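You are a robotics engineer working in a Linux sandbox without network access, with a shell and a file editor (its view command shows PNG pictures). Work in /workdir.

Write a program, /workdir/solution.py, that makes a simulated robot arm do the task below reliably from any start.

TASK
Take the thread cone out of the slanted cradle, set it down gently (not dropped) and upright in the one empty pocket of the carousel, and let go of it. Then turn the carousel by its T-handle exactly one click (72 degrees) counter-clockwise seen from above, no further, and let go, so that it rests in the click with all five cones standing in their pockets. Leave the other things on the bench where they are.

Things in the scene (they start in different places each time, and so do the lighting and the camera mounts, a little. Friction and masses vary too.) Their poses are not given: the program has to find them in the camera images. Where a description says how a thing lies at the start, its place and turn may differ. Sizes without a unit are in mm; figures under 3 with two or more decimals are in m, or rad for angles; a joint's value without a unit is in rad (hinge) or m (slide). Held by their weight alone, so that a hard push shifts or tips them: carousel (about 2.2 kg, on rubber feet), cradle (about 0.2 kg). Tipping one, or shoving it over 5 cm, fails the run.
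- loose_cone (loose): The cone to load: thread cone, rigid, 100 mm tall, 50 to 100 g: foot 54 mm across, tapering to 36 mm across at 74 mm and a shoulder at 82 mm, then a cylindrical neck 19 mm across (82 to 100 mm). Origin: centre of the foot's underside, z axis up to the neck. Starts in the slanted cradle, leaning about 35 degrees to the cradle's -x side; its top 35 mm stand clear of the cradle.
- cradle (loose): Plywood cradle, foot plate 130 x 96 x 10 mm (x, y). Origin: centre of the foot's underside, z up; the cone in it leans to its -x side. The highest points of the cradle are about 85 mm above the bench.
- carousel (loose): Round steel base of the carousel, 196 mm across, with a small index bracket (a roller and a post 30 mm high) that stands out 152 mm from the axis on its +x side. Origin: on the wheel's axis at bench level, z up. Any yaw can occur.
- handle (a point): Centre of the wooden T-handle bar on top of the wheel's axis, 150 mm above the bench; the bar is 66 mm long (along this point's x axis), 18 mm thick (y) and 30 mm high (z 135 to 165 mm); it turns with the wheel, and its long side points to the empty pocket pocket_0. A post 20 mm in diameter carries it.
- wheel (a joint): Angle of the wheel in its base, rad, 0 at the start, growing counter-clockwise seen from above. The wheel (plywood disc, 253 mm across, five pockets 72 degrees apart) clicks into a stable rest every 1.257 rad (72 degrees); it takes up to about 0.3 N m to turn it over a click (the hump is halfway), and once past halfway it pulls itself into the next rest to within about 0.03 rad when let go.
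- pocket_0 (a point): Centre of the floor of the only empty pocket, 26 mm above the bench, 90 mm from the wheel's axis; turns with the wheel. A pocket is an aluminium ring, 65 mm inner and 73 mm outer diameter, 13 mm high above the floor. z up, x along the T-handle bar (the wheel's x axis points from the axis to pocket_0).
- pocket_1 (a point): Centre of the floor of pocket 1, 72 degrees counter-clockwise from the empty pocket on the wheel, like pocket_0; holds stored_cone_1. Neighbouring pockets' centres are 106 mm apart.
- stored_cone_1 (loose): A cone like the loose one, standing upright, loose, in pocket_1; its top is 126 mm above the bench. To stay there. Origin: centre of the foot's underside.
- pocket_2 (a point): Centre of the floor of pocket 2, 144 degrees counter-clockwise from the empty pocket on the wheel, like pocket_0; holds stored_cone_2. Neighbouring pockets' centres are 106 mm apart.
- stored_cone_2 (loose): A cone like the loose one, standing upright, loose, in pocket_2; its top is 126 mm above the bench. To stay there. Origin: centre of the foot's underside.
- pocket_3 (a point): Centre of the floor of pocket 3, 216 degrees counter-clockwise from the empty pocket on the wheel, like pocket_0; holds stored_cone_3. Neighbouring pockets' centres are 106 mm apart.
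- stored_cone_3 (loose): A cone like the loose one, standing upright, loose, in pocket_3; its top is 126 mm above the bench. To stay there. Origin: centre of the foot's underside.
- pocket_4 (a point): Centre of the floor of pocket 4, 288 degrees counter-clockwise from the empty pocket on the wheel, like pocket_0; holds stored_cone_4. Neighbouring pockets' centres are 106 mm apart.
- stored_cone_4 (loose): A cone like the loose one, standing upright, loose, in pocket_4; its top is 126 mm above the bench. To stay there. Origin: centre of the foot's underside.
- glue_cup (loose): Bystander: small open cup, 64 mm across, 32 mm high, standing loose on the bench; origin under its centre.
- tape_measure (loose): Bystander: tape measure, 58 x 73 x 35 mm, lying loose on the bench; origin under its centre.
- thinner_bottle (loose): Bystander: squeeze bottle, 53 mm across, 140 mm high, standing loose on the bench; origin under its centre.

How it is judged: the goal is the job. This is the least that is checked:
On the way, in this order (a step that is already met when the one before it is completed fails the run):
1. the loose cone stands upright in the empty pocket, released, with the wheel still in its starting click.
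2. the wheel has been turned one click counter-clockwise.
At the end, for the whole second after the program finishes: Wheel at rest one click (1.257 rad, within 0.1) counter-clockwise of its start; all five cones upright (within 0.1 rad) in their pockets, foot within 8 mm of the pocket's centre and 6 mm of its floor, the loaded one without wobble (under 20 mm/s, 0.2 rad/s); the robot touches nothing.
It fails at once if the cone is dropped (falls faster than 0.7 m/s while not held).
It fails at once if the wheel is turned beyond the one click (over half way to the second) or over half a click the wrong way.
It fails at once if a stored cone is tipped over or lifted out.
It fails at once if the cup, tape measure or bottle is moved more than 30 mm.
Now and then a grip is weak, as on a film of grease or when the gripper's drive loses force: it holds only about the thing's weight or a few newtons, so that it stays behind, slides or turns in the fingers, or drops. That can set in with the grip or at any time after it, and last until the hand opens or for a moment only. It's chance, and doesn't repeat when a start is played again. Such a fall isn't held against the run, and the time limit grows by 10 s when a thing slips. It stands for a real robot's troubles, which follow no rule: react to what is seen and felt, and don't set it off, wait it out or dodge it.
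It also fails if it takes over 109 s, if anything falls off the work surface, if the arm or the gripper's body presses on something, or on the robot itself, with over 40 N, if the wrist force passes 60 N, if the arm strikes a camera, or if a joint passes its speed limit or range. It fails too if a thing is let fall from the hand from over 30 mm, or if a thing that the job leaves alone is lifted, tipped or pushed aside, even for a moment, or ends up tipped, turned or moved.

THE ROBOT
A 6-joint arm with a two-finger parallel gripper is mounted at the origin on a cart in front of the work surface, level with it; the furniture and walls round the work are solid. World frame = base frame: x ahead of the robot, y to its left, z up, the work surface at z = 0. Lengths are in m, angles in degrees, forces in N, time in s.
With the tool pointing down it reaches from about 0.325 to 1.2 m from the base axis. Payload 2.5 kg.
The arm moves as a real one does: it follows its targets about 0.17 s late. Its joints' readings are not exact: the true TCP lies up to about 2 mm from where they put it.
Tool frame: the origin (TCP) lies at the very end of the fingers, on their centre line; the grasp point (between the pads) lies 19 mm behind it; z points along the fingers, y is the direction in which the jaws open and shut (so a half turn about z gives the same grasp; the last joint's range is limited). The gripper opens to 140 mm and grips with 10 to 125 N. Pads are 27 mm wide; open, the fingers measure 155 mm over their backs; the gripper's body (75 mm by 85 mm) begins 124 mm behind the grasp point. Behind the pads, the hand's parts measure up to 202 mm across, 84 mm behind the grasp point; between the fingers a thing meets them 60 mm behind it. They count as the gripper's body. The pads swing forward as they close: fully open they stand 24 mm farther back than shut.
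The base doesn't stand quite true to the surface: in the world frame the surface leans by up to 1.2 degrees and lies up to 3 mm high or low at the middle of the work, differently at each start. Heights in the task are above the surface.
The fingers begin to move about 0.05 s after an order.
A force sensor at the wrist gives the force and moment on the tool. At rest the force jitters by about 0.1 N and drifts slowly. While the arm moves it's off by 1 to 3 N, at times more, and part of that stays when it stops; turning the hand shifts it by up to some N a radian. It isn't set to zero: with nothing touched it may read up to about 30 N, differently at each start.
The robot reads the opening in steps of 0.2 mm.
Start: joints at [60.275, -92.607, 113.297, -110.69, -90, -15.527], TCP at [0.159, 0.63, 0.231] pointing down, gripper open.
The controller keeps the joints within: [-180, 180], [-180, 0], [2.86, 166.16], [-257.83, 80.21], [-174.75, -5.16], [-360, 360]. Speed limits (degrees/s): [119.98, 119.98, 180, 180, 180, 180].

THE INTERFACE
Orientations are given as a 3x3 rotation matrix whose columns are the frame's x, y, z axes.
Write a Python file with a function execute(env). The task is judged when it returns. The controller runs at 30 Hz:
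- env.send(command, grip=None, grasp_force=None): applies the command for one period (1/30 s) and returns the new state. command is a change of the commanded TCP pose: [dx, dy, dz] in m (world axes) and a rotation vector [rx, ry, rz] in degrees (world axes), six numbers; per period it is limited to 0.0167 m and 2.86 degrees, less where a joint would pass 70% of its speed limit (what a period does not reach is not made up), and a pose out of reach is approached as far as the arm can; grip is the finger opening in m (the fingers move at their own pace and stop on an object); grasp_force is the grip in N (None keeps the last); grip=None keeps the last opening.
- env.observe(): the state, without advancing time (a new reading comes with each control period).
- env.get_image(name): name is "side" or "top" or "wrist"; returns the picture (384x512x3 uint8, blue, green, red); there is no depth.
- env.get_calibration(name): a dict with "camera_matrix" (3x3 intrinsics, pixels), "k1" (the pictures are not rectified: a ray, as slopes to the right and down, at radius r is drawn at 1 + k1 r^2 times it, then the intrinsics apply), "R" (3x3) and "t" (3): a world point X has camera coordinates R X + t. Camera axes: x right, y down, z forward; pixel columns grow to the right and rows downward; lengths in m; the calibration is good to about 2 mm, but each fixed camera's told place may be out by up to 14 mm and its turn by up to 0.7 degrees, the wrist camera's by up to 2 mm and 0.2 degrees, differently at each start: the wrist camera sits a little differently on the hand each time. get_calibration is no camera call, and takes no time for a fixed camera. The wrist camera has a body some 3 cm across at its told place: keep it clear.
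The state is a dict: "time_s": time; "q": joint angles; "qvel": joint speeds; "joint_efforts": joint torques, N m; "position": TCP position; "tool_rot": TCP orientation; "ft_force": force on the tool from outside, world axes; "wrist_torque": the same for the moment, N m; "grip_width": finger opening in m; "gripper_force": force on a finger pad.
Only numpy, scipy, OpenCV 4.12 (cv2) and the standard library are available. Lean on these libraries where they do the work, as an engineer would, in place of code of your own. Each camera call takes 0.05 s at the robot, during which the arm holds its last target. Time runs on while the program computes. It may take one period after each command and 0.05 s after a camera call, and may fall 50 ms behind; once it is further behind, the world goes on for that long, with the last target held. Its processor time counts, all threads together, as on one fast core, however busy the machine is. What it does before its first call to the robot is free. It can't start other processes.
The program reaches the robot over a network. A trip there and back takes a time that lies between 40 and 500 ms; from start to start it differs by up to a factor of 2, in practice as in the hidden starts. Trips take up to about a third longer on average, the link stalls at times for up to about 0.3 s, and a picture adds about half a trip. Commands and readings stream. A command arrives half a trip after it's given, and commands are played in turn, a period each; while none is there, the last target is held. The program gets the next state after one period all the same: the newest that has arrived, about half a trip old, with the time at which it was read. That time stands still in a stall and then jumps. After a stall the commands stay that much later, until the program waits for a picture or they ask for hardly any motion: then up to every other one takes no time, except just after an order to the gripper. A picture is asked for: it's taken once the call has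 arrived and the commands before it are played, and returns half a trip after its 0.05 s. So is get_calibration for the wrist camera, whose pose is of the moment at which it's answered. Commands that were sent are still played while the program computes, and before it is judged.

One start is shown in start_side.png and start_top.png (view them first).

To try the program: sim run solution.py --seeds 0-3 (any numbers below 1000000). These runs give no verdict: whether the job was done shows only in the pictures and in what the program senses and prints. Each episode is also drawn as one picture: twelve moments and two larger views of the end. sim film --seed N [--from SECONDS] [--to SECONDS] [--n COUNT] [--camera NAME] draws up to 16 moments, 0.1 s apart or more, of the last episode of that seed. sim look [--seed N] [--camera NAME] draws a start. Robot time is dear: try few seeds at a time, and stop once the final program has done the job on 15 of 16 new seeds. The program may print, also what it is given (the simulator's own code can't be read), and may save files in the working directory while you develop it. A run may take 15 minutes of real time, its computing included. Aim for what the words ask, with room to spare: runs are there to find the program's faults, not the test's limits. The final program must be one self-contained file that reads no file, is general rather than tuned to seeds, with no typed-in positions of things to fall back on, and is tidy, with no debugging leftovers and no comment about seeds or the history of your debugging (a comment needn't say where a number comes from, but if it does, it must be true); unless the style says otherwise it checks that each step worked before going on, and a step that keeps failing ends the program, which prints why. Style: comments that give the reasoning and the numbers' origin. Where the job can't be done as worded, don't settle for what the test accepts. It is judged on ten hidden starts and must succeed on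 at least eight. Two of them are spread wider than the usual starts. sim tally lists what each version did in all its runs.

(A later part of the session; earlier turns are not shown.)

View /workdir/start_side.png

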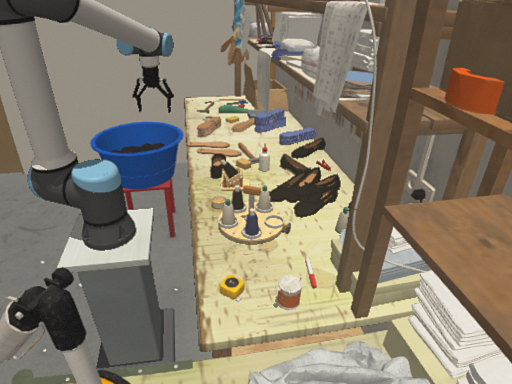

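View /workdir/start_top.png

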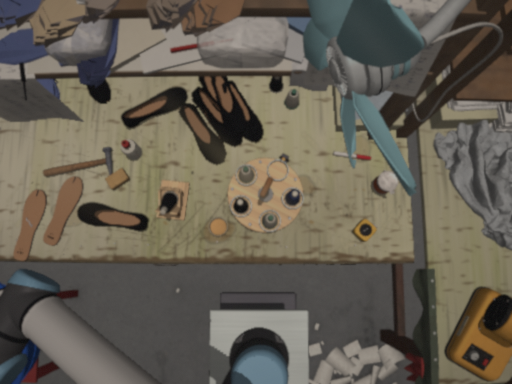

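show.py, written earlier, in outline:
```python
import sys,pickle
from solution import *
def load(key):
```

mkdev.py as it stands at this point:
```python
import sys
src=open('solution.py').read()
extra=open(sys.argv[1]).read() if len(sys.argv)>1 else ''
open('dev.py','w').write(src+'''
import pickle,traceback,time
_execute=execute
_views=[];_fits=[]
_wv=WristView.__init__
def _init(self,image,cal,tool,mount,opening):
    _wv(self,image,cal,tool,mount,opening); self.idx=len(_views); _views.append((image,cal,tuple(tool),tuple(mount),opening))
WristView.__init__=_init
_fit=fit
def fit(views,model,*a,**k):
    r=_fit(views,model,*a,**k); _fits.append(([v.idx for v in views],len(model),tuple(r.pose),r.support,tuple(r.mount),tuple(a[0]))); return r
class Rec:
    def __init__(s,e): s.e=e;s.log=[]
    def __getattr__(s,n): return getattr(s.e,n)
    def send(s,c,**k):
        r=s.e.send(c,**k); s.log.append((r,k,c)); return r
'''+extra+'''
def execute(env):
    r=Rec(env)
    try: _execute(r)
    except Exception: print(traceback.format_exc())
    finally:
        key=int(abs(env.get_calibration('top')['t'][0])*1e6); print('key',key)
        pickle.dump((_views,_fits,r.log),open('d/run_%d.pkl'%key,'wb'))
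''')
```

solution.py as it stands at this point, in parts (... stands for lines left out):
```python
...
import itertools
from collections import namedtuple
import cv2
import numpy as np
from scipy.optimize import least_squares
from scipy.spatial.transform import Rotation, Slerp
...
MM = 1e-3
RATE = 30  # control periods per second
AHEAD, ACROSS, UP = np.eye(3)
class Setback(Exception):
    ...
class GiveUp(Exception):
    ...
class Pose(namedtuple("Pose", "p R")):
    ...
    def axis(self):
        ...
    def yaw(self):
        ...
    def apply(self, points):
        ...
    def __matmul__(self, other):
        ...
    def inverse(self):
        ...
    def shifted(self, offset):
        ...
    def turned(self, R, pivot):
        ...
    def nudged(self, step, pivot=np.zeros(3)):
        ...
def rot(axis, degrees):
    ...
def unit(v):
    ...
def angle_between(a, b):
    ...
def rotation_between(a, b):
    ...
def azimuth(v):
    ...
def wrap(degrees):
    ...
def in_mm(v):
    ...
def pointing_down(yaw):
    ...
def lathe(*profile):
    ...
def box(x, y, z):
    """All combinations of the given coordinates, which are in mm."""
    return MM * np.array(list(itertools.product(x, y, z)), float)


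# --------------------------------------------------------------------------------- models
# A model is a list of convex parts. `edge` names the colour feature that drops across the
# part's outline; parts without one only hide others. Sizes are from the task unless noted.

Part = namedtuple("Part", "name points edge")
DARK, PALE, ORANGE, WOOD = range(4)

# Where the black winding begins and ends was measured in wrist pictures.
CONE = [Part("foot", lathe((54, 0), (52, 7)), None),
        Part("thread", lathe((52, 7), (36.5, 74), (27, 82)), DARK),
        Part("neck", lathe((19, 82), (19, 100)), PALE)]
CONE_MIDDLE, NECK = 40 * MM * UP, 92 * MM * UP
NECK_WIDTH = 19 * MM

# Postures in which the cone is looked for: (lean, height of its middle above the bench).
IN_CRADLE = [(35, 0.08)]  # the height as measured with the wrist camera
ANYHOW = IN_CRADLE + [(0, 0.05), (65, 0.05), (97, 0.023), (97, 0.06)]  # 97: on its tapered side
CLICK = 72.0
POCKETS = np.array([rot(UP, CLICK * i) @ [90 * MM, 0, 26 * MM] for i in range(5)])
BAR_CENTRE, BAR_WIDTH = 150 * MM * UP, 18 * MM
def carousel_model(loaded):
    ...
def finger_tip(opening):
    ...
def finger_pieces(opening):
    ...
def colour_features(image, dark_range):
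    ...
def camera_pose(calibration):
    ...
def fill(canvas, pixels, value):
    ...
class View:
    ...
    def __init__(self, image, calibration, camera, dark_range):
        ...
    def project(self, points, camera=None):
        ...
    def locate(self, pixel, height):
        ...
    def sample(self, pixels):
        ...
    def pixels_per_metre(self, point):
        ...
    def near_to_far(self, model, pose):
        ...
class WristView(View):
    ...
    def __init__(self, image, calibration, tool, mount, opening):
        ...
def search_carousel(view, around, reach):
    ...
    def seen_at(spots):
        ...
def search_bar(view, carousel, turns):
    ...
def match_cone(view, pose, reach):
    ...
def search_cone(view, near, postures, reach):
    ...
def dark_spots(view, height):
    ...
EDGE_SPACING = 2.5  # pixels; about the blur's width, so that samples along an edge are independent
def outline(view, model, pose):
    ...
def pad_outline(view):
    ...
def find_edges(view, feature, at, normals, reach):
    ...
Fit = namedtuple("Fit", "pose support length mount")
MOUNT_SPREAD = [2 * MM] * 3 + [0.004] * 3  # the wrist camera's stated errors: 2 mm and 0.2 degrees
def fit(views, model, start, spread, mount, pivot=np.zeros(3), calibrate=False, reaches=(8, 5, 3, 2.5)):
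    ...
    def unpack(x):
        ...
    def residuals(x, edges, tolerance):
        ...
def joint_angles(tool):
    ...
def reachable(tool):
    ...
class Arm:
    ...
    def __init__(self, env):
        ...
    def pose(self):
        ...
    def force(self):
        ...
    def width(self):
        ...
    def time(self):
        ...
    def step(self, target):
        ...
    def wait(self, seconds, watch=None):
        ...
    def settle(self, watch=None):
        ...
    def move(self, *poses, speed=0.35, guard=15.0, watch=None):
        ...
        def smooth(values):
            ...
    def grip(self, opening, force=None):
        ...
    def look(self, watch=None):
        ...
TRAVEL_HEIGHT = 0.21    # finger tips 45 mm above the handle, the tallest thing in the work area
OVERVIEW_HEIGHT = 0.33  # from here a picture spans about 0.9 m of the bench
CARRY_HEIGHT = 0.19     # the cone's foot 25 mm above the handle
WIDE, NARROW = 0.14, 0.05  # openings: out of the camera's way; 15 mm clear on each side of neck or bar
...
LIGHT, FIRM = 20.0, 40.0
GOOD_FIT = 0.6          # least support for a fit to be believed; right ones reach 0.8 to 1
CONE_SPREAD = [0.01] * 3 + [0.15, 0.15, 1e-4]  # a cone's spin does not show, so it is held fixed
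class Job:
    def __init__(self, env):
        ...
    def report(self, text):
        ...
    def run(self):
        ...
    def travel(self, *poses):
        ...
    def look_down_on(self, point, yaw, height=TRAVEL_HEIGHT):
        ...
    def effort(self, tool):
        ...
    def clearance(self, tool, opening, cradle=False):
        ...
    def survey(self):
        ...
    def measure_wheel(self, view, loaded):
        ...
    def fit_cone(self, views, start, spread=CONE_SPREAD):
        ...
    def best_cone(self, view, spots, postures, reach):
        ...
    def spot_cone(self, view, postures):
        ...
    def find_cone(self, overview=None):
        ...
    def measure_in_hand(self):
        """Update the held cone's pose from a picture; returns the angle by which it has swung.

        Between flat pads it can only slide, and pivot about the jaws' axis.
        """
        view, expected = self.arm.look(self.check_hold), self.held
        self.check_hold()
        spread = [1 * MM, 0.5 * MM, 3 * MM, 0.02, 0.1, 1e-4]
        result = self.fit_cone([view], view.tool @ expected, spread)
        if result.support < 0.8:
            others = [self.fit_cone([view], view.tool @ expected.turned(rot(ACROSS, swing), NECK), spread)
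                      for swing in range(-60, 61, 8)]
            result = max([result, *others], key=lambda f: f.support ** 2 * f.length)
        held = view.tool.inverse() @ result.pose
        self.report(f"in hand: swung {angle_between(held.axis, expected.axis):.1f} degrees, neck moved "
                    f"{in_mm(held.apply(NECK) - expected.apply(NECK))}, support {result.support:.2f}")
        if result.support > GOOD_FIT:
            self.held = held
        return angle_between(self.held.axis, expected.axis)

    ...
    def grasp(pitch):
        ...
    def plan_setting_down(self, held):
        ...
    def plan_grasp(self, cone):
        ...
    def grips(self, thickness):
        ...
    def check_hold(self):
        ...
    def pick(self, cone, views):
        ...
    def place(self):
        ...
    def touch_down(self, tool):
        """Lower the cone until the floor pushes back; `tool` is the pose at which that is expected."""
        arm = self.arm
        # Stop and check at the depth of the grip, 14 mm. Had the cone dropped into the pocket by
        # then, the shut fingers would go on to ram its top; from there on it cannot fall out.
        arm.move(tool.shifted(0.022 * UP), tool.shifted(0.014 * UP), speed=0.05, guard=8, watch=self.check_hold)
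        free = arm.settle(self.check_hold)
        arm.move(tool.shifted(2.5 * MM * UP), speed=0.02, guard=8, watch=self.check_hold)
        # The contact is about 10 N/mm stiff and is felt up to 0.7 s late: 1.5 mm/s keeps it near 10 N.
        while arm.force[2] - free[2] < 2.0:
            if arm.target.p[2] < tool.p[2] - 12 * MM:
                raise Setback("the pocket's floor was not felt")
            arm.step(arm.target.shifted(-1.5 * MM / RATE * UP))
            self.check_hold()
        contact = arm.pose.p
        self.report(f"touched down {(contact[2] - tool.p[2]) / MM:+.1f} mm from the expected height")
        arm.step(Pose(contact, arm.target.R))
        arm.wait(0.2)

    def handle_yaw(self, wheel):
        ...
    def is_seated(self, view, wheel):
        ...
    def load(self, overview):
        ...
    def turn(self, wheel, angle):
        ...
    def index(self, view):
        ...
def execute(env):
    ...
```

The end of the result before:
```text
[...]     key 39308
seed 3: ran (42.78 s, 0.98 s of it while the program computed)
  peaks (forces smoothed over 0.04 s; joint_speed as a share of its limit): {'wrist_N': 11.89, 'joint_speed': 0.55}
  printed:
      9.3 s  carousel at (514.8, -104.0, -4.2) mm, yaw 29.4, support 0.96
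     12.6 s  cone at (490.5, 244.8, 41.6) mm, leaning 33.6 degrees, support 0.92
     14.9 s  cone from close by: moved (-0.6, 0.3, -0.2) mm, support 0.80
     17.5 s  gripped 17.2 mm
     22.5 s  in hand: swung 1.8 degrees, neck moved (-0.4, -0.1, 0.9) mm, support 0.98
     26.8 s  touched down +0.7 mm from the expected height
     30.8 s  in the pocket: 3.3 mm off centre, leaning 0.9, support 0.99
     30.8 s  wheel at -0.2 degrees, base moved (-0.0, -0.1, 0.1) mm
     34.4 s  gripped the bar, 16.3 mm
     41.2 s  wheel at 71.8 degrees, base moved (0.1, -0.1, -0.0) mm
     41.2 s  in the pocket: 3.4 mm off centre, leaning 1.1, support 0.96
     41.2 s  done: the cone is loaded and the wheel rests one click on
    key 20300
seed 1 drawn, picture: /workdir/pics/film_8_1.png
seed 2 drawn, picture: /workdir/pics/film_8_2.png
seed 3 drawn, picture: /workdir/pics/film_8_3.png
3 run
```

```bash
cd /workdir; cat > tr.py <<'E'
from show import *
V,F,L=load(sys.argv[1]);a,b=map(float,sys.argv[2:4]);st=int(sys.argv[4]) if len(sys.argv)>4 else 3
for s,k,c in [l for l in L if a<l[0]['time_s']<b][::st]: print(f"{s['time_s']:.2f}",(s['position']*1e3).round(1),s['ft_force'].round(1),s['wrist_torque'].round(2),round(s['grip_width']*1e3,1),round(s['gripper_force'],1))
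E
python3 tr.py 39308 24.5 28.5; echo; python3 tr.py 20300 25 28.6;  python3 show.py 20300
```

View /workdir/d/m.png

```text
24.52 [ 445.9 -147.9  136. ] [ -0.8  -3.2 -11.1] [ 0.15  0.03 -0.03] 17.2 19.5
24.52 [ 445.9 -147.9  135.8] [ -0.7  -3.5 -11.2] [ 0.15  0.03 -0.03] 17.2 19.5
24.59 [ 446.1 -147.8  134.1] [ -0.2  -3.  -11.4] [ 0.14  0.03 -0.01] 17.2 19.4
24.79 [ 446.4 -147.6  126.5] [ -0.6  -3.3 -12.1] [ 0.09  0.05 -0.02] 17.2 19.4
24.92 [ 446.5 -147.5  122.8] [ -0.6  -2.9 -12.1] [ 0.08  0.05 -0.02] 17.2 19.4
25.00 [ 446.5 -147.5  121.5] [ -0.6  -2.6 -11.8] [ 0.09  0.05 -0.03] 17.2 19.4
25.06 [ 446.5 -147.5  121. ] [ -0.8  -3.1 -11.8] [ 0.09  0.06 -0.02] 17.2 19.4
25.16 [ 446.5 -147.5  120.6] [ -0.6  -3.1 -11.6] [ 0.09  0.05 -0.02] 17.2 19.4
25.26 [ 446.5 -147.5  120.5] [ -0.6  -3.1 -11.6] [ 0.1   0.05 -0.02] 17.2 19.4
25.38 [ 446.5 -147.6  120.5] [ -0.7  -3.1 -11.7] [ 0.09  0.04 -0.02] 17.2 19.4
25.50 [ 446.5 -147.5  120.5] [ -0.8  -3.1 -11.6] [ 0.09  0.05 -0.03] 17.2 19.4
25.60 [ 446.5 -147.5  120.5] [ -0.7  -3.2 -11.6] [ 0.08  0.05 -0.02] 17.2 19.4
25.72 [ 446.5 -147.5  120.5] [ -0.6  -3.1 -11.6] [ 0.09  0.05 -0.02] 17.2 19.4
25.77 [ 446.5 -147.5  120.5] [ -0.7  -3.1 -11.7] [ 0.09  0.04 -0.03] 17.2 19.4
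25.84 [ 446.5 -147.5  120.5] [ -0.6  -3.1 -11.7] [ 0.1   0.05 -0.02] 17.2 19.4
25.93 [ 446.5 -147.6  120.4] [ -0.6  -3.2 -11.6] [ 0.1   0.05 -0.02] 17.2 19.4
25.99 [ 446.5 -147.5  120.3] [ -0.6  -3.2 -11.7] [ 0.09  0.05 -0.02] 17.2 19.4
26.21 [ 446.6 -147.6  118.3] [ -0.8  -3.1 -11.4] [ 0.1   0.05 -0.01] 17.2 19.4
26.24 [ 446.5 -147.6  117.7] [ -0.9  -3.2 -11.5] [ 0.09  0.05 -0.02] 17.2 19.4
26.31 [ 446.5 -147.6  116.6] [ -1.   -3.3 -11.7] [ 0.09  0.06 -0.01] 17.2 19.4
26.37 [ 446.5 -147.5  115.6] [ -0.7  -3.1 -11.9] [ 0.1   0.05 -0.02] 17.2 19.4
26.62 [ 446.5 -147.5  111.2] [ -0.5  -3.2 -11.7] [ 0.1   0.05 -0.03] 17.2 19.4
26.72 [ 446.5 -147.5  110. ] [ -0.7  -3.2 -11.7] [ 0.09  0.05 -0.02] 17.2 19.4
26.82 [ 446.8 -147.7  109.7] [-0.  -2.6 -6.8] [ 0.39 -0.24 -0.03] 17.2 19.8
26.87 [ 446.9 -147.7  109.6] [ 0.2 -2.4 -6. ] [ 0.47 -0.29 -0.03] 17.2 19.8
26.89 [ 446.9 -147.8  109.6] [ 0.3 -2.4 -5.5] [ 0.5  -0.31 -0.03] 17.2 19.8
26.99 [ 447.  -147.9  109.5] [ 0.3 -1.9 -3.8] [ 0.6  -0.41 -0.03] 17.2 20.0
27.20 [ 447.3 -148.   109.4] [ 0.8 -1.7 -1. ] [ 0.78 -0.54 -0.02] 17.2 20.2
27.30 [ 447.4 -148.1  109.3] [ 1.1 -1.5  0.2] [ 0.85 -0.6  -0.02] 17.2 20.3
27.34 [ 447.3 -148.   109.5] [ 0.6 -2.5 -3.7] [ 0.42 -0.48 -0.03] 17.2 20.0
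27.43 [ 446.9 -147.8  109.7] [-0.6 -2.9 -8.8] [ 0.18 -0.13 -0.04] 17.2 19.7
27.59 [ 446.6 -147.6  109.8] [ -0.8  -3.4 -11.5] [ 0.08  0.04 -0.02] 18.8 1.8
27.71 [ 446.5 -147.5  109.8] [ -0.7  -3.2 -10.8] [ 0.1   0.05 -0.02] 27.0 0.0
27.81 [ 446.5 -147.5  109.7] [ -0.7  -3.3 -10.8] [ 0.11  0.04 -0.02] 34.6 0.0
27.85 [ 446.5 -147.5  109.8] [ -0.8  -3.3 -10.7] [ 0.11  0.05 -0.02] 38.0 0.0
27.95 [ 446.5 -147.5  109.8] [ -0.8  -3.2 -10.7] [ 0.11  0.04 -0.02] 45.6 0.0
28.07 [ 446.5 -147.5  109.8] [ -0.8  -3.2 -10.8] [ 0.1   0.03 -0.03] 49.9 0.0
28.21 [ 446.5 -147.5  109.7] [ -0.7  -3.3 -10.8] [ 0.1   0.06 -0.02] 49.9 0.0
28.27 [ 446.5 -147.5  109.8] [ -0.8  -3.3 -10.8] [ 0.11  0.04 -0.03] 49.9 0.0
28.34 [ 446.5 -147.5  109.8] [ -0.7  -3.3 -10.7] [ 0.09  0.04 -0.01] 49.9 0.0
28.49 [ 446.5 -147.5  109.8] [ -0.8  -3.2 -10.8] [ 0.1   0.05 -0.01] 49.9 0.0

25.02 [591.3 -60.6 118.5] [ 3.8 -0.  -0.2] [-0.08  0.03 -0.01] 17.2 19.5
25.12 [591.2 -60.6 116.5] [ 3.7  0.  -0.9] [-0.09  0.04 -0.01] 17.2 19.5
25.23 [591.2 -60.6 114.9] [ 3.9 -0.1 -0.6] [-0.08  0.04 -0.  ] 17.2 19.5
25.33 [591.2 -60.6 113.8] [ 3.8 -0.5 -0.2] [-0.09  0.03 -0.01] 17.2 19.5
25.41 [591.2 -60.6 113.5] [ 3.7 -0.2 -0.4] [-0.09  0.03 -0.01] 17.2 19.5
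25.53 [591.2 -60.6 113.2] [ 3.8 -0.5 -0.5] [-0.09  0.03 -0.02] 17.2 19.5
25.63 [591.2 -60.6 113. ] [ 3.8 -0.5 -0.4] [-0.09  0.03 -0.01] 17.2 19.5
25.73 [591.2 -60.6 112.9] [ 3.6 -0.3 -0.4] [-0.09  0.03 -0.03] 17.2 19.5
25.76 [591.2 -60.6 112.8] [ 3.6 -0.2 -0.2] [-0.09  0.04 -0.01] 17.2 19.5
25.93 [591.2 -60.6 112.6] [ 3.8 -0.4 -0.3] [-0.1   0.03 -0.02] 17.2 19.5
26.03 [591.2 -60.6 112.4] [ 3.7 -0.4 -0.4] [-0.08  0.03 -0.02] 17.2 19.5
26.13 [591.2 -60.6 112.3] [ 3.8 -0.2 -0.3] [-0.09  0.04 -0.02] 17.2 19.5
26.23 [591.2 -60.6 112.1] [ 3.8 -0.2 -0.4] [-0.09  0.03 -0.01] 17.2 19.5
26.32 [591.2 -60.6 112. ] [ 4.  -0.4 -0.4] [-0.1   0.04 -0.01] 17.2 19.5
26.42 [591.2 -60.6 111.8] [ 3.9 -0.3 -0.6] [-0.09  0.03 -0.02] 17.2 19.5
26.46 [591.2 -60.6 111.7] [ 3.8 -0.3 -0.4] [-0.09  0.03 -0.01] 17.2 19.5
26.62 [591.3 -60.6 111.5] [ 3.7 -0.2  0. ] [-0.04  0.   -0.01] 17.2 19.5
26.73 [591.3 -60.6 111.4] [ 3.9 -0.   1.3] [ 0.09 -0.04 -0.02] 17.2 19.6
26.83 [591.4 -60.6 111.4] [4.  0.3 2.3] [ 0.15 -0.09 -0.02] 17.2 19.6
26.93 [591.5 -60.7 111.3] [4.3 0.3 3.2] [ 0.21 -0.16 -0.02] 17.2 19.7
27.02 [591.6 -60.7 111.3] [4.3 0.5 4.2] [ 0.26 -0.21 -0.02] 17.2 19.8
27.13 [591.7 -60.7 111.2] [4.4 0.5 5.4] [ 0.32 -0.27 -0.03] 17.2 19.9
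27.23 [591.8 -60.7 111.2] [4.5 0.2 4.1] [ 0.15 -0.24 -0.02] 17.2 19.8
27.30 [591.6 -60.7 111.3] [ 3.9 -0.2  1.5] [-0.07 -0.13 -0.02] 17.2 19.6
27.42 [591.5 -60.7 111.4] [ 3.7 -0.4 -0.2] [-0.08  0.06 -0.01] 18.1 8.3
27.53 [591.4 -60.6 111.4] [ 3.6 -0.4  0.1] [-0.08  0.03 -0.01] 26.8 0.0
27.59 [591.4 -60.6 111.4] [ 3.7 -0.5  0. ] [-0.08  0.04 -0.02] 31.4 0.0
27.69 [591.4 -60.6 111.4] [ 3.7 -0.4  0.1] [-0.1   0.03 -0.02] 36.9 0.0
27.82 [591.4 -60.6 111.4] [ 3.7 -0.4  0. ] [-0.09  0.03 -0.02] 46.9 0.0
27.92 [591.4 -60.6 111.4] [ 3.7 -0.4  0.1] [-0.09  0.03 -0.02] 49.9 0.0
28.01 [591.4 -60.6 111.4] [ 3.7 -0.4  0.1] [-0.08  0.04 -0.02] 49.9 0.0
28.12 [591.4 -60.6 111.4] [ 3.6 -0.6  0. ] [-0.08  0.03 -0.01] 49.9 0.0
28.21 [591.4 -60.6 111.4] [ 3.7 -0.5  0.1] [-0.09  0.03 -0.02] 49.9 0.0
28.29 [591.4 -60.6 111.4] [ 3.7 -0.4  0.2] [-0.08  0.02 -0.02] 49.9 0.0
28.43 [591.3 -60.7 111.4] [ 3.8 -0.4  0.2] [-0.08  0.03 -0.02] 49.9 0.0
28.53 [591.2 -60.7 112.2] [ 3.7 -0.3 -0.4] [-0.08  0.03 -0.02] 49.9 0.0
```

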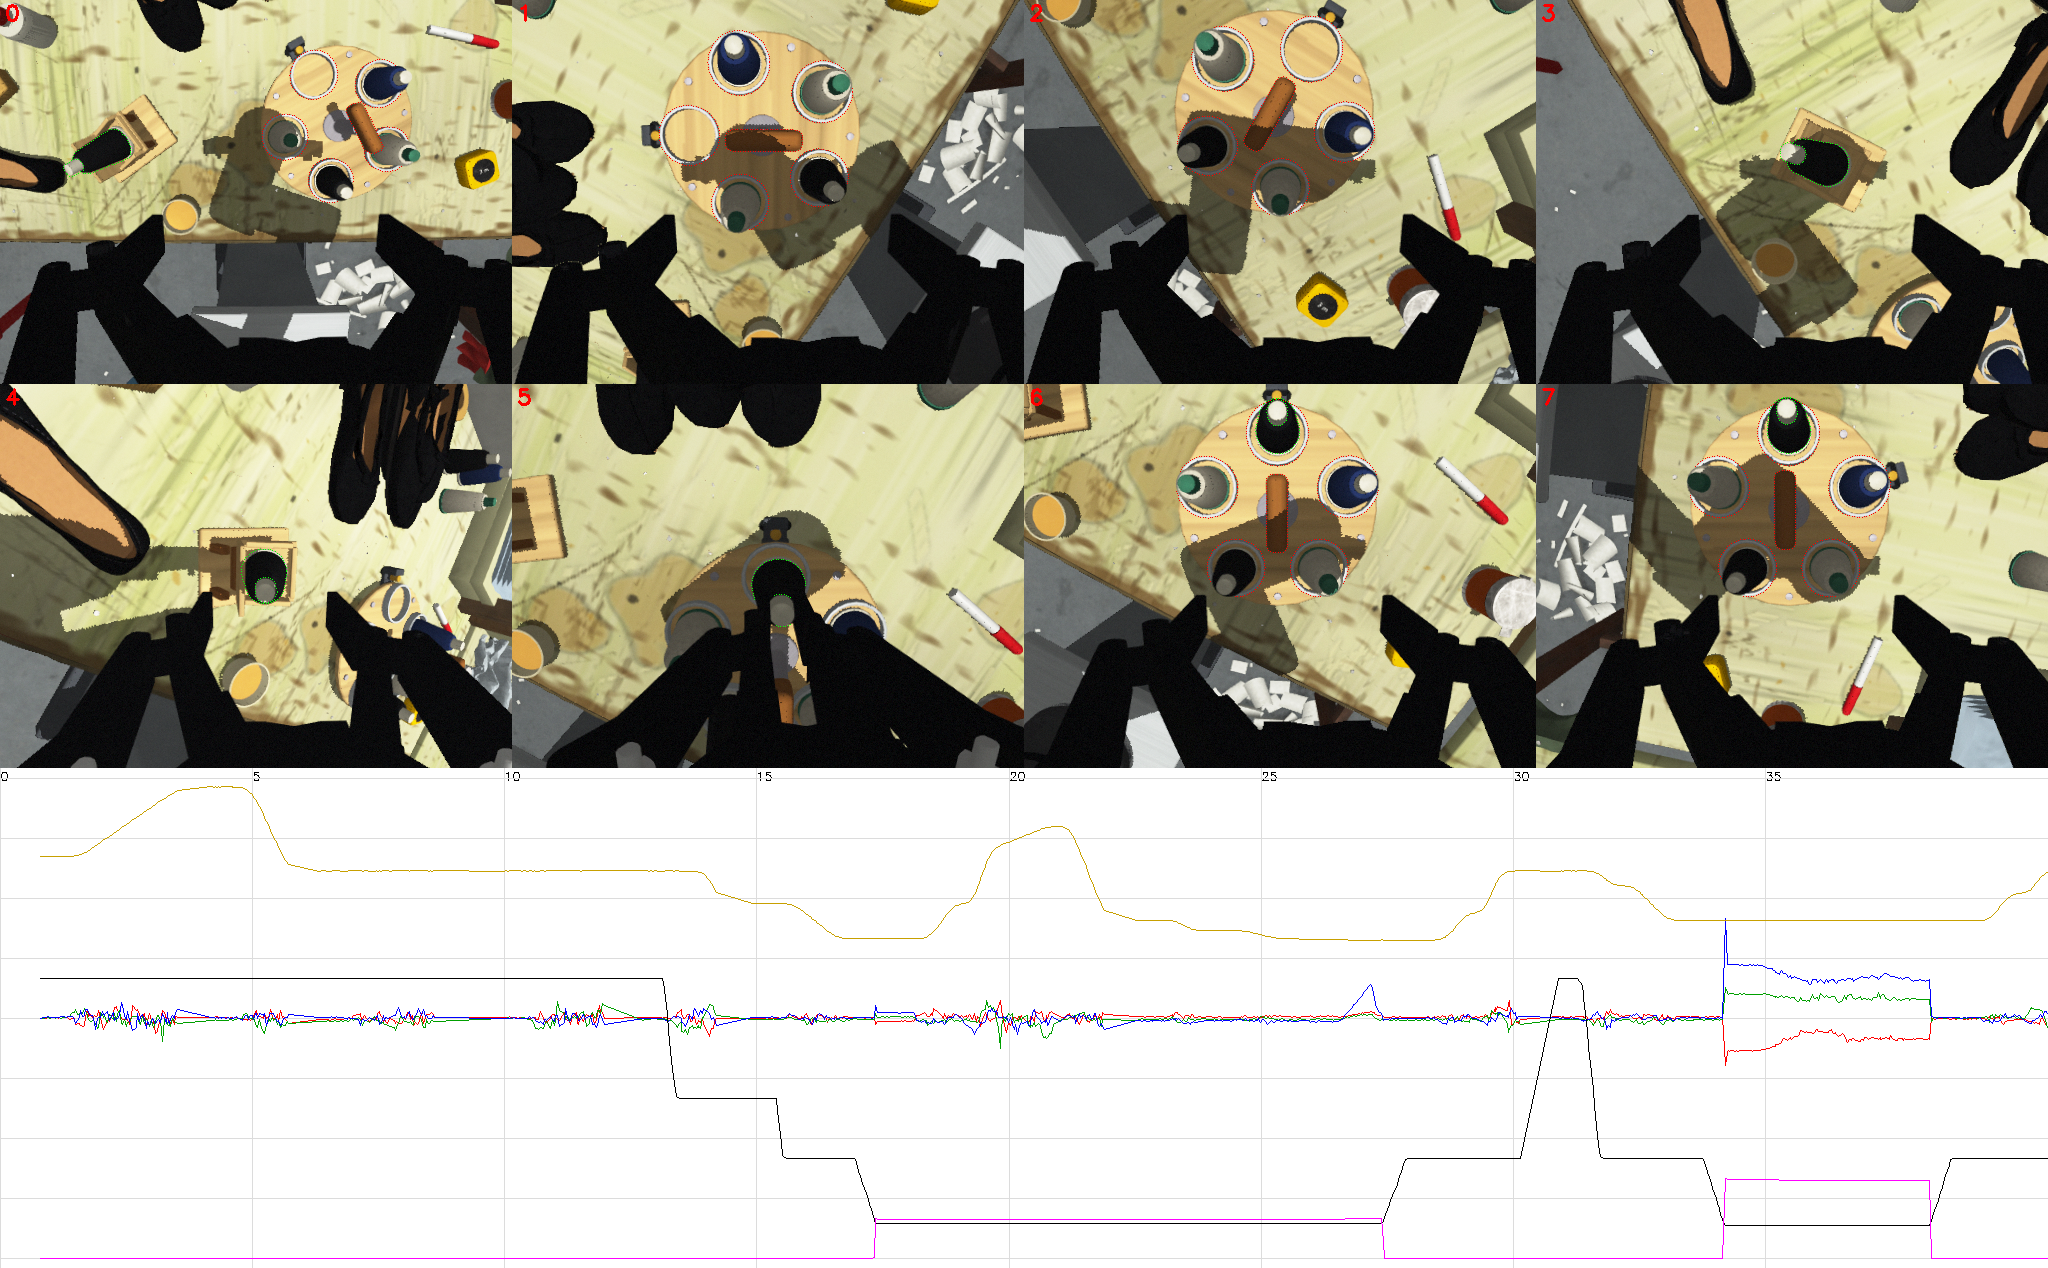

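```bash
cd /workdir; cat > t8.py <<'E'
from show import *
import solution as S
keys=[34069,35246,39308,20300]
sets=[]
for k in keys:
    V,F,L=load(k);m=Pose(*F[1][4])
    for v,_ in V: v.camera=v.tool@m
    f=[f for f in F if f[0]==[0,3,4]][-1];sets.append(([V[i][0] for i in (0,3,4)],Pose(*f[2]),'cr'))
    f=[f for f in F if f[0]==[5]][-1];sets.append(([V[5][0]],Pose(*f[2]),'hand'))
    for i in (6,7):
        car=Pose(*[f for f in F if f[0]==[i] and f[1]==12][-1][2]);c=Pose(*[f for f in F if f[0]==[i] and f[1]==3][-1][2])
        print(k,i,(car.inverse().apply(c.p)-POCKETS[0])*1e3,(car.R.T@c.axis),'tool x in wheel',(car.R.T@V[5][0].tool.R[:,0]).round(1))
        sets.append(([V[i][0]],Pose(car.apply(np.r_[car.inverse().apply(c.p)[:2],.026]),car.R),'seat'))
    car=Pose(*F[1][2]);r=fit([V[5][0]],carousel_model(True),car,[.004,.004,.003,.001,.001,.01],m);print('  hover fit',r.support,(r.pose.apply(POCKETS[0])-car.apply(POCKETS[0]))*1e3, 'mount',(Pose(*pickle.load(open(f'd/run_{k}.pkl','rb'))[0][0][3]).inverse()@m).p*1e3)
def prof(y): return [(52+y[0],7+y[1]),(44.3+y[2],40),(36.5+y[3],74+y[4]),(27+y[5],82+y[6])],[(19+y[7],82+y[6]),(19+y[7],100+y[8])]
def model(y): a,b=prof(y);return [CONE[0],Part('thread',lathe(*a),DARK),Part('neck',lathe(*b),PALE)]
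sp={'cr':[.01]*3+[.1,.1,1e-6],'hand':[.003,.003,.003,.05,.05,1e-6],'seat':[.005,.005,.0003,.002,.002,1e-6]}
SP=np.r_[[2,3,1,1,2,4,1,.01,.01],[.4,.4],np.concatenate([sp[s[2]] for s in sets])];x=np.zeros(len(SP))
for it in range(4):
    y=x*SP;E=[]
    for j,(vs,P,kind) in enumerate(sets):
        for v in vs:
            for ch,p,at,n in outline(v,model(y),P.nudged(y[11+6*j:17+6*j])):
                tg,ok=find_edges(v,ch,at,n,3);pr=np.array(prof(y)[ch]);z=p[ok,2]*1e3
                W=np.array([np.interp(z,pr[:,1],e) for e in np.eye(len(pr))]).T
                E.append((j,v,ch,W,p[ok,:2]/(W@pr[:,0])[:,None],tg[ok],n[ok]))
    def errs(x):
        y=x*SP;r=[]
        for j,v,ch,W,u,tg,n in E:
            dz=W@np.array(prof(y)[ch]);p=np.c_[u*dz[:,:1],dz[:,1]*1e-3]
            r.append(((v.project(sets[j][1].nudged(y[11+6*j:17+6*j]).apply(p))-tg)*n).sum(1)+y[9+ch])
        return np.concatenate(r)
    x=least_squares(lambda x:np.r_[errs(x),.4*x],x,loss='cauchy',f_scale=.5,max_nfev=6).x
    y=x*SP;print(np.round(prof(y)[0],1).tolist(),y[9:11],np.median(np.abs(errs(x))))
for j,(vs,P,kind) in enumerate(sets):
    Q=P.nudged(y[11+6*j:17+6*j]);print(kind,y[11+6*j:14+6*j]*1e3,(Q.apply(NECK)-P.apply(NECK))*1e3,round(angle_between(Q.axis,UP),1),(vs[0].tool.inverse()@Q).p*1e3 if kind=='hand' else '')
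E
python3 t8.py
```

```text
34069 6 [-0.038 -0.925 -0.518] [-0.02  -0.002  1.   ] tool x in wheel [-0.9 -0.5  0. ]
34069 7 [ 1.022 -1.211 -0.085] [-0.034  0.001  0.999] tool x in wheel [-0.7  0.7  0. ]
  hover fit 0.9911699779249448 [-0.012 -0.316  0.003] mount [-2.587 -1.366  0.516]
35246 6 [-0.05  -1.022 -0.504] [-0.024  0.001  1.   ] tool x in wheel [-0.9 -0.5  0. ]
35246 7 [-0.595 -1.267 -0.218] [-0.02   0.003  1.   ] tool x in wheel [-0.7  0.7 -0. ]
  hover fit 0.9709821428571429 [-0.148  0.063 -0.398] mount [-0.818 -1.017  0.14 ]
39308 6 [ 0.583  0.339 -0.472] [-0.024 -0.003  1.   ] tool x in wheel [-1.   0.3 -0. ]
39308 7 [ 0.581 -0.208 -0.161] [-0.025  0.002  1.   ] tool x in wheel [-0.1  1.  -0. ]
  hover fit 1.0 [ 0.037 -0.207  0.256] mount [-2.075 -1.707  0.055]
20300 6 [ 3.258 -0.504 -0.382] [-0.016  0.003  1.   ] tool x in wheel [ 1.  0. -0.]
20300 7 [ 3.33  -0.304 -0.257] [-0.019 -0.     1.   ] tool x in wheel [ 0.3 -0.9 -0. ]
  hover fit 1.0 [-0.415  0.164 -0.186] mount [-2.22  -0.411  1.287]
[[49.8, 9.7], [44.3, 40.0], [36.1, 75.1], [27.7, 81.4]] [-0.178 -0.462] 0.2954442052731642
[[48.5, 9.6], [43.2, 40.0], [34.9, 75.8], [25.8, 81.4]] [ 0.279 -0.415] 0.28552353773814254
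[[48.1, 9.7], [42.9, 40.0], [34.7, 75.5], [25.5, 81.5]] [ 0.44  -0.409] 0.2827539805904513
[[45.8, 9.5], [40.6, 40.0], [32.8, 75.2], [20.6, 81.5]] [ 1.396 -0.394] 0.2671985189119641
cr [ 0.528 -1.057 -0.886] [ 0.283 -0.167 -0.89 ] 35.4 
hand [2.948 0.398 6.97 ] [1.268 1.393 6.951] 0.3 [ 0.839  0.347 79.494]
seat [-1.729 -0.19  -0.018] [ 1.849  0.429 -0.009] 0.8 
seat [-1.982  0.069  0.021] [0.793 3.026 0.059] 0.2 
cr [ 0.24  -1.343 -0.968] [ 0.127 -0.253 -1.005] 34.6 
hand [ 3.391  0.389 10.698] [ 2.709  0.829 10.574] 1.9 [ 0.36   0.3   76.623]
seat [-1.476  0.077 -0.002] [ 2.201 -0.829 -0.042] 1.4 
seat [-1.716  0.109 -0.064] [ 1.314  1.349 -0.082] 1.0 
cr [ 0.173 -1.629 -0.469] [-0.08  -0.057 -0.565] 34.1 
hand [ 2.954  0.203 10.216] [ 2.936  1.359 10.192] 0.6 [ 0.876  1.315 74.494]
seat [-1.587 -0.07  -0.058] [ 1.854  1.413 -0.03 ] 0.6 
seat [-1.611  0.053  0.005] [-0.422  2.344  0.038] 0.6 
cr [ 0.334 -1.866 -0.695] [-0.056 -0.153 -0.813] 35.7 
hand [ 3.566  0.287 12.381] [ 2.819  3.211 12.335] 1.6 [ 1.003  0.778 74.579]
seat [-1.393  0.06  -0.066] [-1.409 -0.579 -0.102] 1.4 
seat [-1.55  -0.188 -0.089] [ 0.442 -1.868 -0.097] 1.5
```

```bash
cd /workdir; sed -i 's/,\[.4,.4\],np.conc/,[.002,.4],np.conc/; s/+y\[9+ch\])/+y[9+ch]-.15*(ch==0))/; s/range(4):$/range(5):/' t8.py; python3 t8.py | tail -18
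```

```text
[[49.7, 9.3], [44.1, 40.0], [35.8, 75.8], [25.4, 81.5]] [ 0.    -0.398] 0.26796508621125614
[[49.7, 9.3], [44.1, 40.0], [35.8, 75.8], [26.1, 81.5]] [ 0.    -0.392] 0.26936048292258097
cr [ 0.321 -0.83  -0.952] [ 0.309 -0.078 -0.95 ] 35.3 
hand [1.898 0.183 3.358] [0.759 0.626 3.347] 0.3 [-0.272  0.595 83.085]
seat [-1.701 -0.158 -0.011] [ 1.847  0.412 -0.002] 0.8 
seat [-1.967  0.094  0.059] [0.793 2.985 0.097] 0.2 
cr [ 0.057 -1.295 -1.019] [ 0.233 -0.206 -1.034] 34.6 
hand [1.956 0.286 3.493] [ 0.982 -0.01   3.445] 1.9 [-1.291  0.468 83.781]
seat [-1.451  0.085  0.031] [ 2.198 -0.824 -0.009] 1.5 
seat [-1.673  0.1   -0.041] [ 1.305  1.336 -0.058] 1.0 
cr [ 0.048 -1.53  -0.544] [-0.037 -0.104 -0.612] 34.0 
hand [1.67  0.164 4.479] [1.269 0.007 4.469] 0.1 [-0.498  1.459 80.208]
seat [-1.538 -0.062 -0.017] [1.822 1.405 0.011] 0.6 
seat [-1.639  0.036  0.043] [-0.396  2.287  0.075] 0.6 
cr [ 0.315 -1.794 -0.489] [-0.071 -0.056 -0.621] 35.6 
hand [2.225 0.248 4.904] [1.032 1.138 4.886] 1.1 [-0.54   0.925 82.016]
seat [-1.225  0.06  -0.234] [-1.474 -0.612 -0.272] 1.6 
seat [-1.392 -0.082 -0.127] [ 0.432 -1.926 -0.137] 1.5
```

```bash
cd /workdir; python3 - <<'E'
s=open('solution.py').read()
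def rep(a,b):
    global s
    assert s.count(a)==1,(s.count(a),a); s=s.replace(a,b)
rep("lathe((54, 0), (52, 7))","lathe((54, 0), (50, 9.3))");rep("lathe((52, 7), (36.5, 74), (27, 82))","lathe((50, 9.3), (36, 75.5), (26, 82))")
rep("""        spread = [1 * MM, 0.5 * MM, 3 * MM, 0.02, 0.1, 1e-4]
        result = self.fit_cone([view], view.tool @ expected, spread)
        if result.support < 0.8:
""","""        # One picture shows depth poorly, so the cone is taken to sit as gripped unless that fits badly.
        result = self.fit_cone([view], view.tool @ expected, [1 * MM, 0.5 * MM, 0.4 * MM, 0.02, 0.1, 1e-4])
        if result.support < 0.85:
            spread = [2 * MM, 0.5 * MM, 3 * MM, 0.02, 0.1, 1e-4]
""")
rep("tool.shifted(2.5 * MM * UP)","tool.shifted(3.5 * MM * UP)");rep("1.5 mm/s keeps it near 10 N","2 mm/s keeps it near 15 N");rep("-1.5 * MM / RATE","-2 * MM / RATE")
open('solution.py','w').write(s)
E
python3 mkdev.py; sim run dev.py --seeds 4,6,11,14,20,25 | grep -v drawn
```

```text
seed 4: ran (42.24 s, 1.07 s of it while the program computed)
  peaks (forces smoothed over 0.04 s; joint_speed as a share of its limit): {'wrist_N': 13.98, 'joint_speed': 0.53}
  printed:
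      8.9 s  carousel at (549.1, -73.8, 2.8) mm, yaw -150.9, support 0.99
     12.3 s  cone at (526.5, 300.0, 45.2) mm, leaning 34.2 degrees, support 0.90
     14.4 s  cone from close by: moved (-0.3, 0.3, -0.4) mm, support 0.88
     17.0 s  gripped 17.4 mm
     22.1 s  in hand: swung 1.2 degrees, neck moved (-0.6, -0.2, -0.0) mm, support 0.96
     26.9 s  touched down -0.2 mm from the expected height
     30.4 s  in the pocket: 1.1 mm off centre, leaning 0.8, support 0.94
     30.4 s  wheel at 0.2 degrees, base moved (0.3, 0.0, 0.4) mm
     33.8 s  gripped the bar, 16.3 mm
     40.7 s  wheel at 71.8 degrees, base moved (0.1, 0.0, 0.2) mm
     40.7 s  in the pocket: 1.2 mm off centre, leaning 0.9, support 0.96
     40.7 s  done: the cone is loaded and the wheel rests one click on
    key 32906
seed 6: ran (45.19 s, 0.77 s of it while the program computed)
  peaks (forces smoothed over 0.04 s; joint_speed as a share of its limit): {'wrist_N': 11.41, 'joint_speed': 0.62}
  printed:
      9.6 s  carousel at (532.8, -92.3, 1.8) mm, yaw -45.3, support 0.97
     12.9 s  cone at (475.2, 207.7, 46.7) mm, leaning 33.6 degrees, support 0.96
     15.2 s  cone from close by: moved (-0.5, -0.1, -0.5) mm, support 0.93
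     17.9 s  gripped 17.4 mm
     22.9 s  in hand: swung 0.6 degrees, neck moved (-0.8, -0.1, -0.1) mm, support 0.91
     28.6 s  touched down -1.7 mm from the expected height
     32.7 s  in the pocket: 1.3 mm off centre, leaning 0.7, support 0.93
     32.7 s  wheel at -0.0 degrees, base moved (-0.1, 0.1, 0.3) mm
     36.6 s  gripped the bar, 16.3 mm
     43.6 s  wheel at 71.8 degrees, base moved (-0.2, 0.3, 0.1) mm
     43.6 s  in the pocket: 1.3 mm off centre, leaning 0.7, support 0.96
     43.6 s  done: the cone is loaded and the wheel rests one click on
    key 5424
seed 11: ran (42.78 s, 0.94 s of it while the program computed)
  peaks (forces smoothed over 0.04 s; joint_speed as a share of its limit): {'wrist_N': 14.7, 'joint_speed': 0.65}
  printed:
      9.5 s  carousel at (516.5, -75.2, -2.7) mm, yaw -169.7, support 0.99
     12.5 s  cone at (482.8, 187.3, 38.4) mm, leaning 35.0 degrees, support 0.98
     14.8 s  cone from close by: moved (-0.4, 0.1, 0.5) mm, support 0.90
     17.4 s  gripped 17.4 mm
     22.3 s  in hand: swung 1.2 degrees, neck moved (-0.4, -0.1, -0.0) mm, support 1.00
     26.9 s  touched down +0.0 mm from the expected height
     30.7 s  in the pocket: 0.4 mm off centre, leaning 0.7, support 0.96
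     30.7 s  wheel at 0.2 degrees, base moved (0.2, -0.1, 0.4) mm
     34.4 s  gripped the bar, 16.3 mm
     41.2 s  wheel at 71.8 degrees, base moved (0.2, -0.2, 0.3) mm
     41.2 s  in the pocket: 0.5 mm off centre, leaning 0.9, support 1.00
     41.2 s  done: the cone is loaded and the wheel rests one click on
    key 16943
seed 14: ran (45.18 s, 0.9 s of it while the program computed)
  peaks (forces smoothed over 0.04 s; joint_speed as a share of its limit): {'wrist_N': 11.78, 'joint_speed': 0.49}
  printed:
     10.2 s  carousel at (544.4, -90.3, 0.2) mm, yaw 129.3, support 0.94
     13.8 s  cone at (633.2, 301.2, 43.1) mm, leaning 35.2 degrees, support 0.84
     16.1 s  cone from close by: moved (-1.4, 0.3, -1.3) mm, support 0.75
     18.9 s  gripped 17.4 mm
     24.0 s  in hand: swung 1.5 degrees, neck moved (0.3, -0.2, 0.0) mm, support 1.00
     27.8 s  touched down +2.4 mm from the expected height
     32.4 s  in the pocket: 0.6 mm off centre, leaning 0.8, support 0.92
     32.4 s  wheel at 0.3 degrees, base moved (0.1, -0.3, 0.0) mm
     36.4 s  gripped the bar, 16.3 mm
     43.6 s  wheel at 71.7 degrees, base moved (0.0, 0.2, -0.0) mm
     43.6 s  in the pocket: 1.3 mm off centre, leaning 0.5, support 0.93
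     43.6 s  done: the cone is loaded and the wheel rests one click on
    key 43538
seed 20: ran (14.81 s, 0.47 s of it while the program computed)
  peaks (forces smoothed over 0.04 s; joint_speed as a share of its limit): {'wrist_N': 2.75, 'joint_speed': 0.48}
  printed:
     10.2 s  carousel at (522.4, -79.3, 1.1) mm, yaw 7.9, support 0.98
     13.1 s  cone at (445.6, 193.0, 39.3) mm, leaning 35.7 degrees, support 0.97
     13.1 s  stopped: the cone lies where the hand cannot take it
    key 1397
seed 25: ran (42.6 s, 0.53 s of it while the program computed)
  peaks (forces smoothed over 0.04 s; joint_speed as a share of its limit): {'wrist_N': 9.4, 'joint_speed': 0.51}
  printed:
      9.3 s  carousel at (517.8, -130.3, 0.5) mm, yaw -47.7, support 0.99
     12.3 s  cone at (532.9, 194.7, 41.9) mm, leaning 34.1 degrees, support 0.95
     14.4 s  cone from close by: moved (-0.4, -0.2, -0.1) mm, support 0.90
     17.0 s  gripped 17.4 mm
     21.9 s  in hand: swung 0.5 degrees, neck moved (0.1, -0.3, 0.0) mm, support 0.91
     26.6 s  touched down +0.2 mm from the expected height
     30.5 s  in the pocket: 0.9 mm off centre, leaning 0.7, support 0.91
     30.5 s  wheel at -0.1 degrees, base moved (0.1, 0.5, 0.2) mm
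     34.1 s  gripped the bar, 16.3 mm
     41.1 s  wheel at 71.7 degrees, base moved (-0.2, 0.8, 0.0) mm
     41.1 s  in the pocket: 0.9 mm off centre, leaning 0.9, support 0.93
     41.1 s  done: the cone is loaded and the wheel rests one click on
    key 11378
6 run
```

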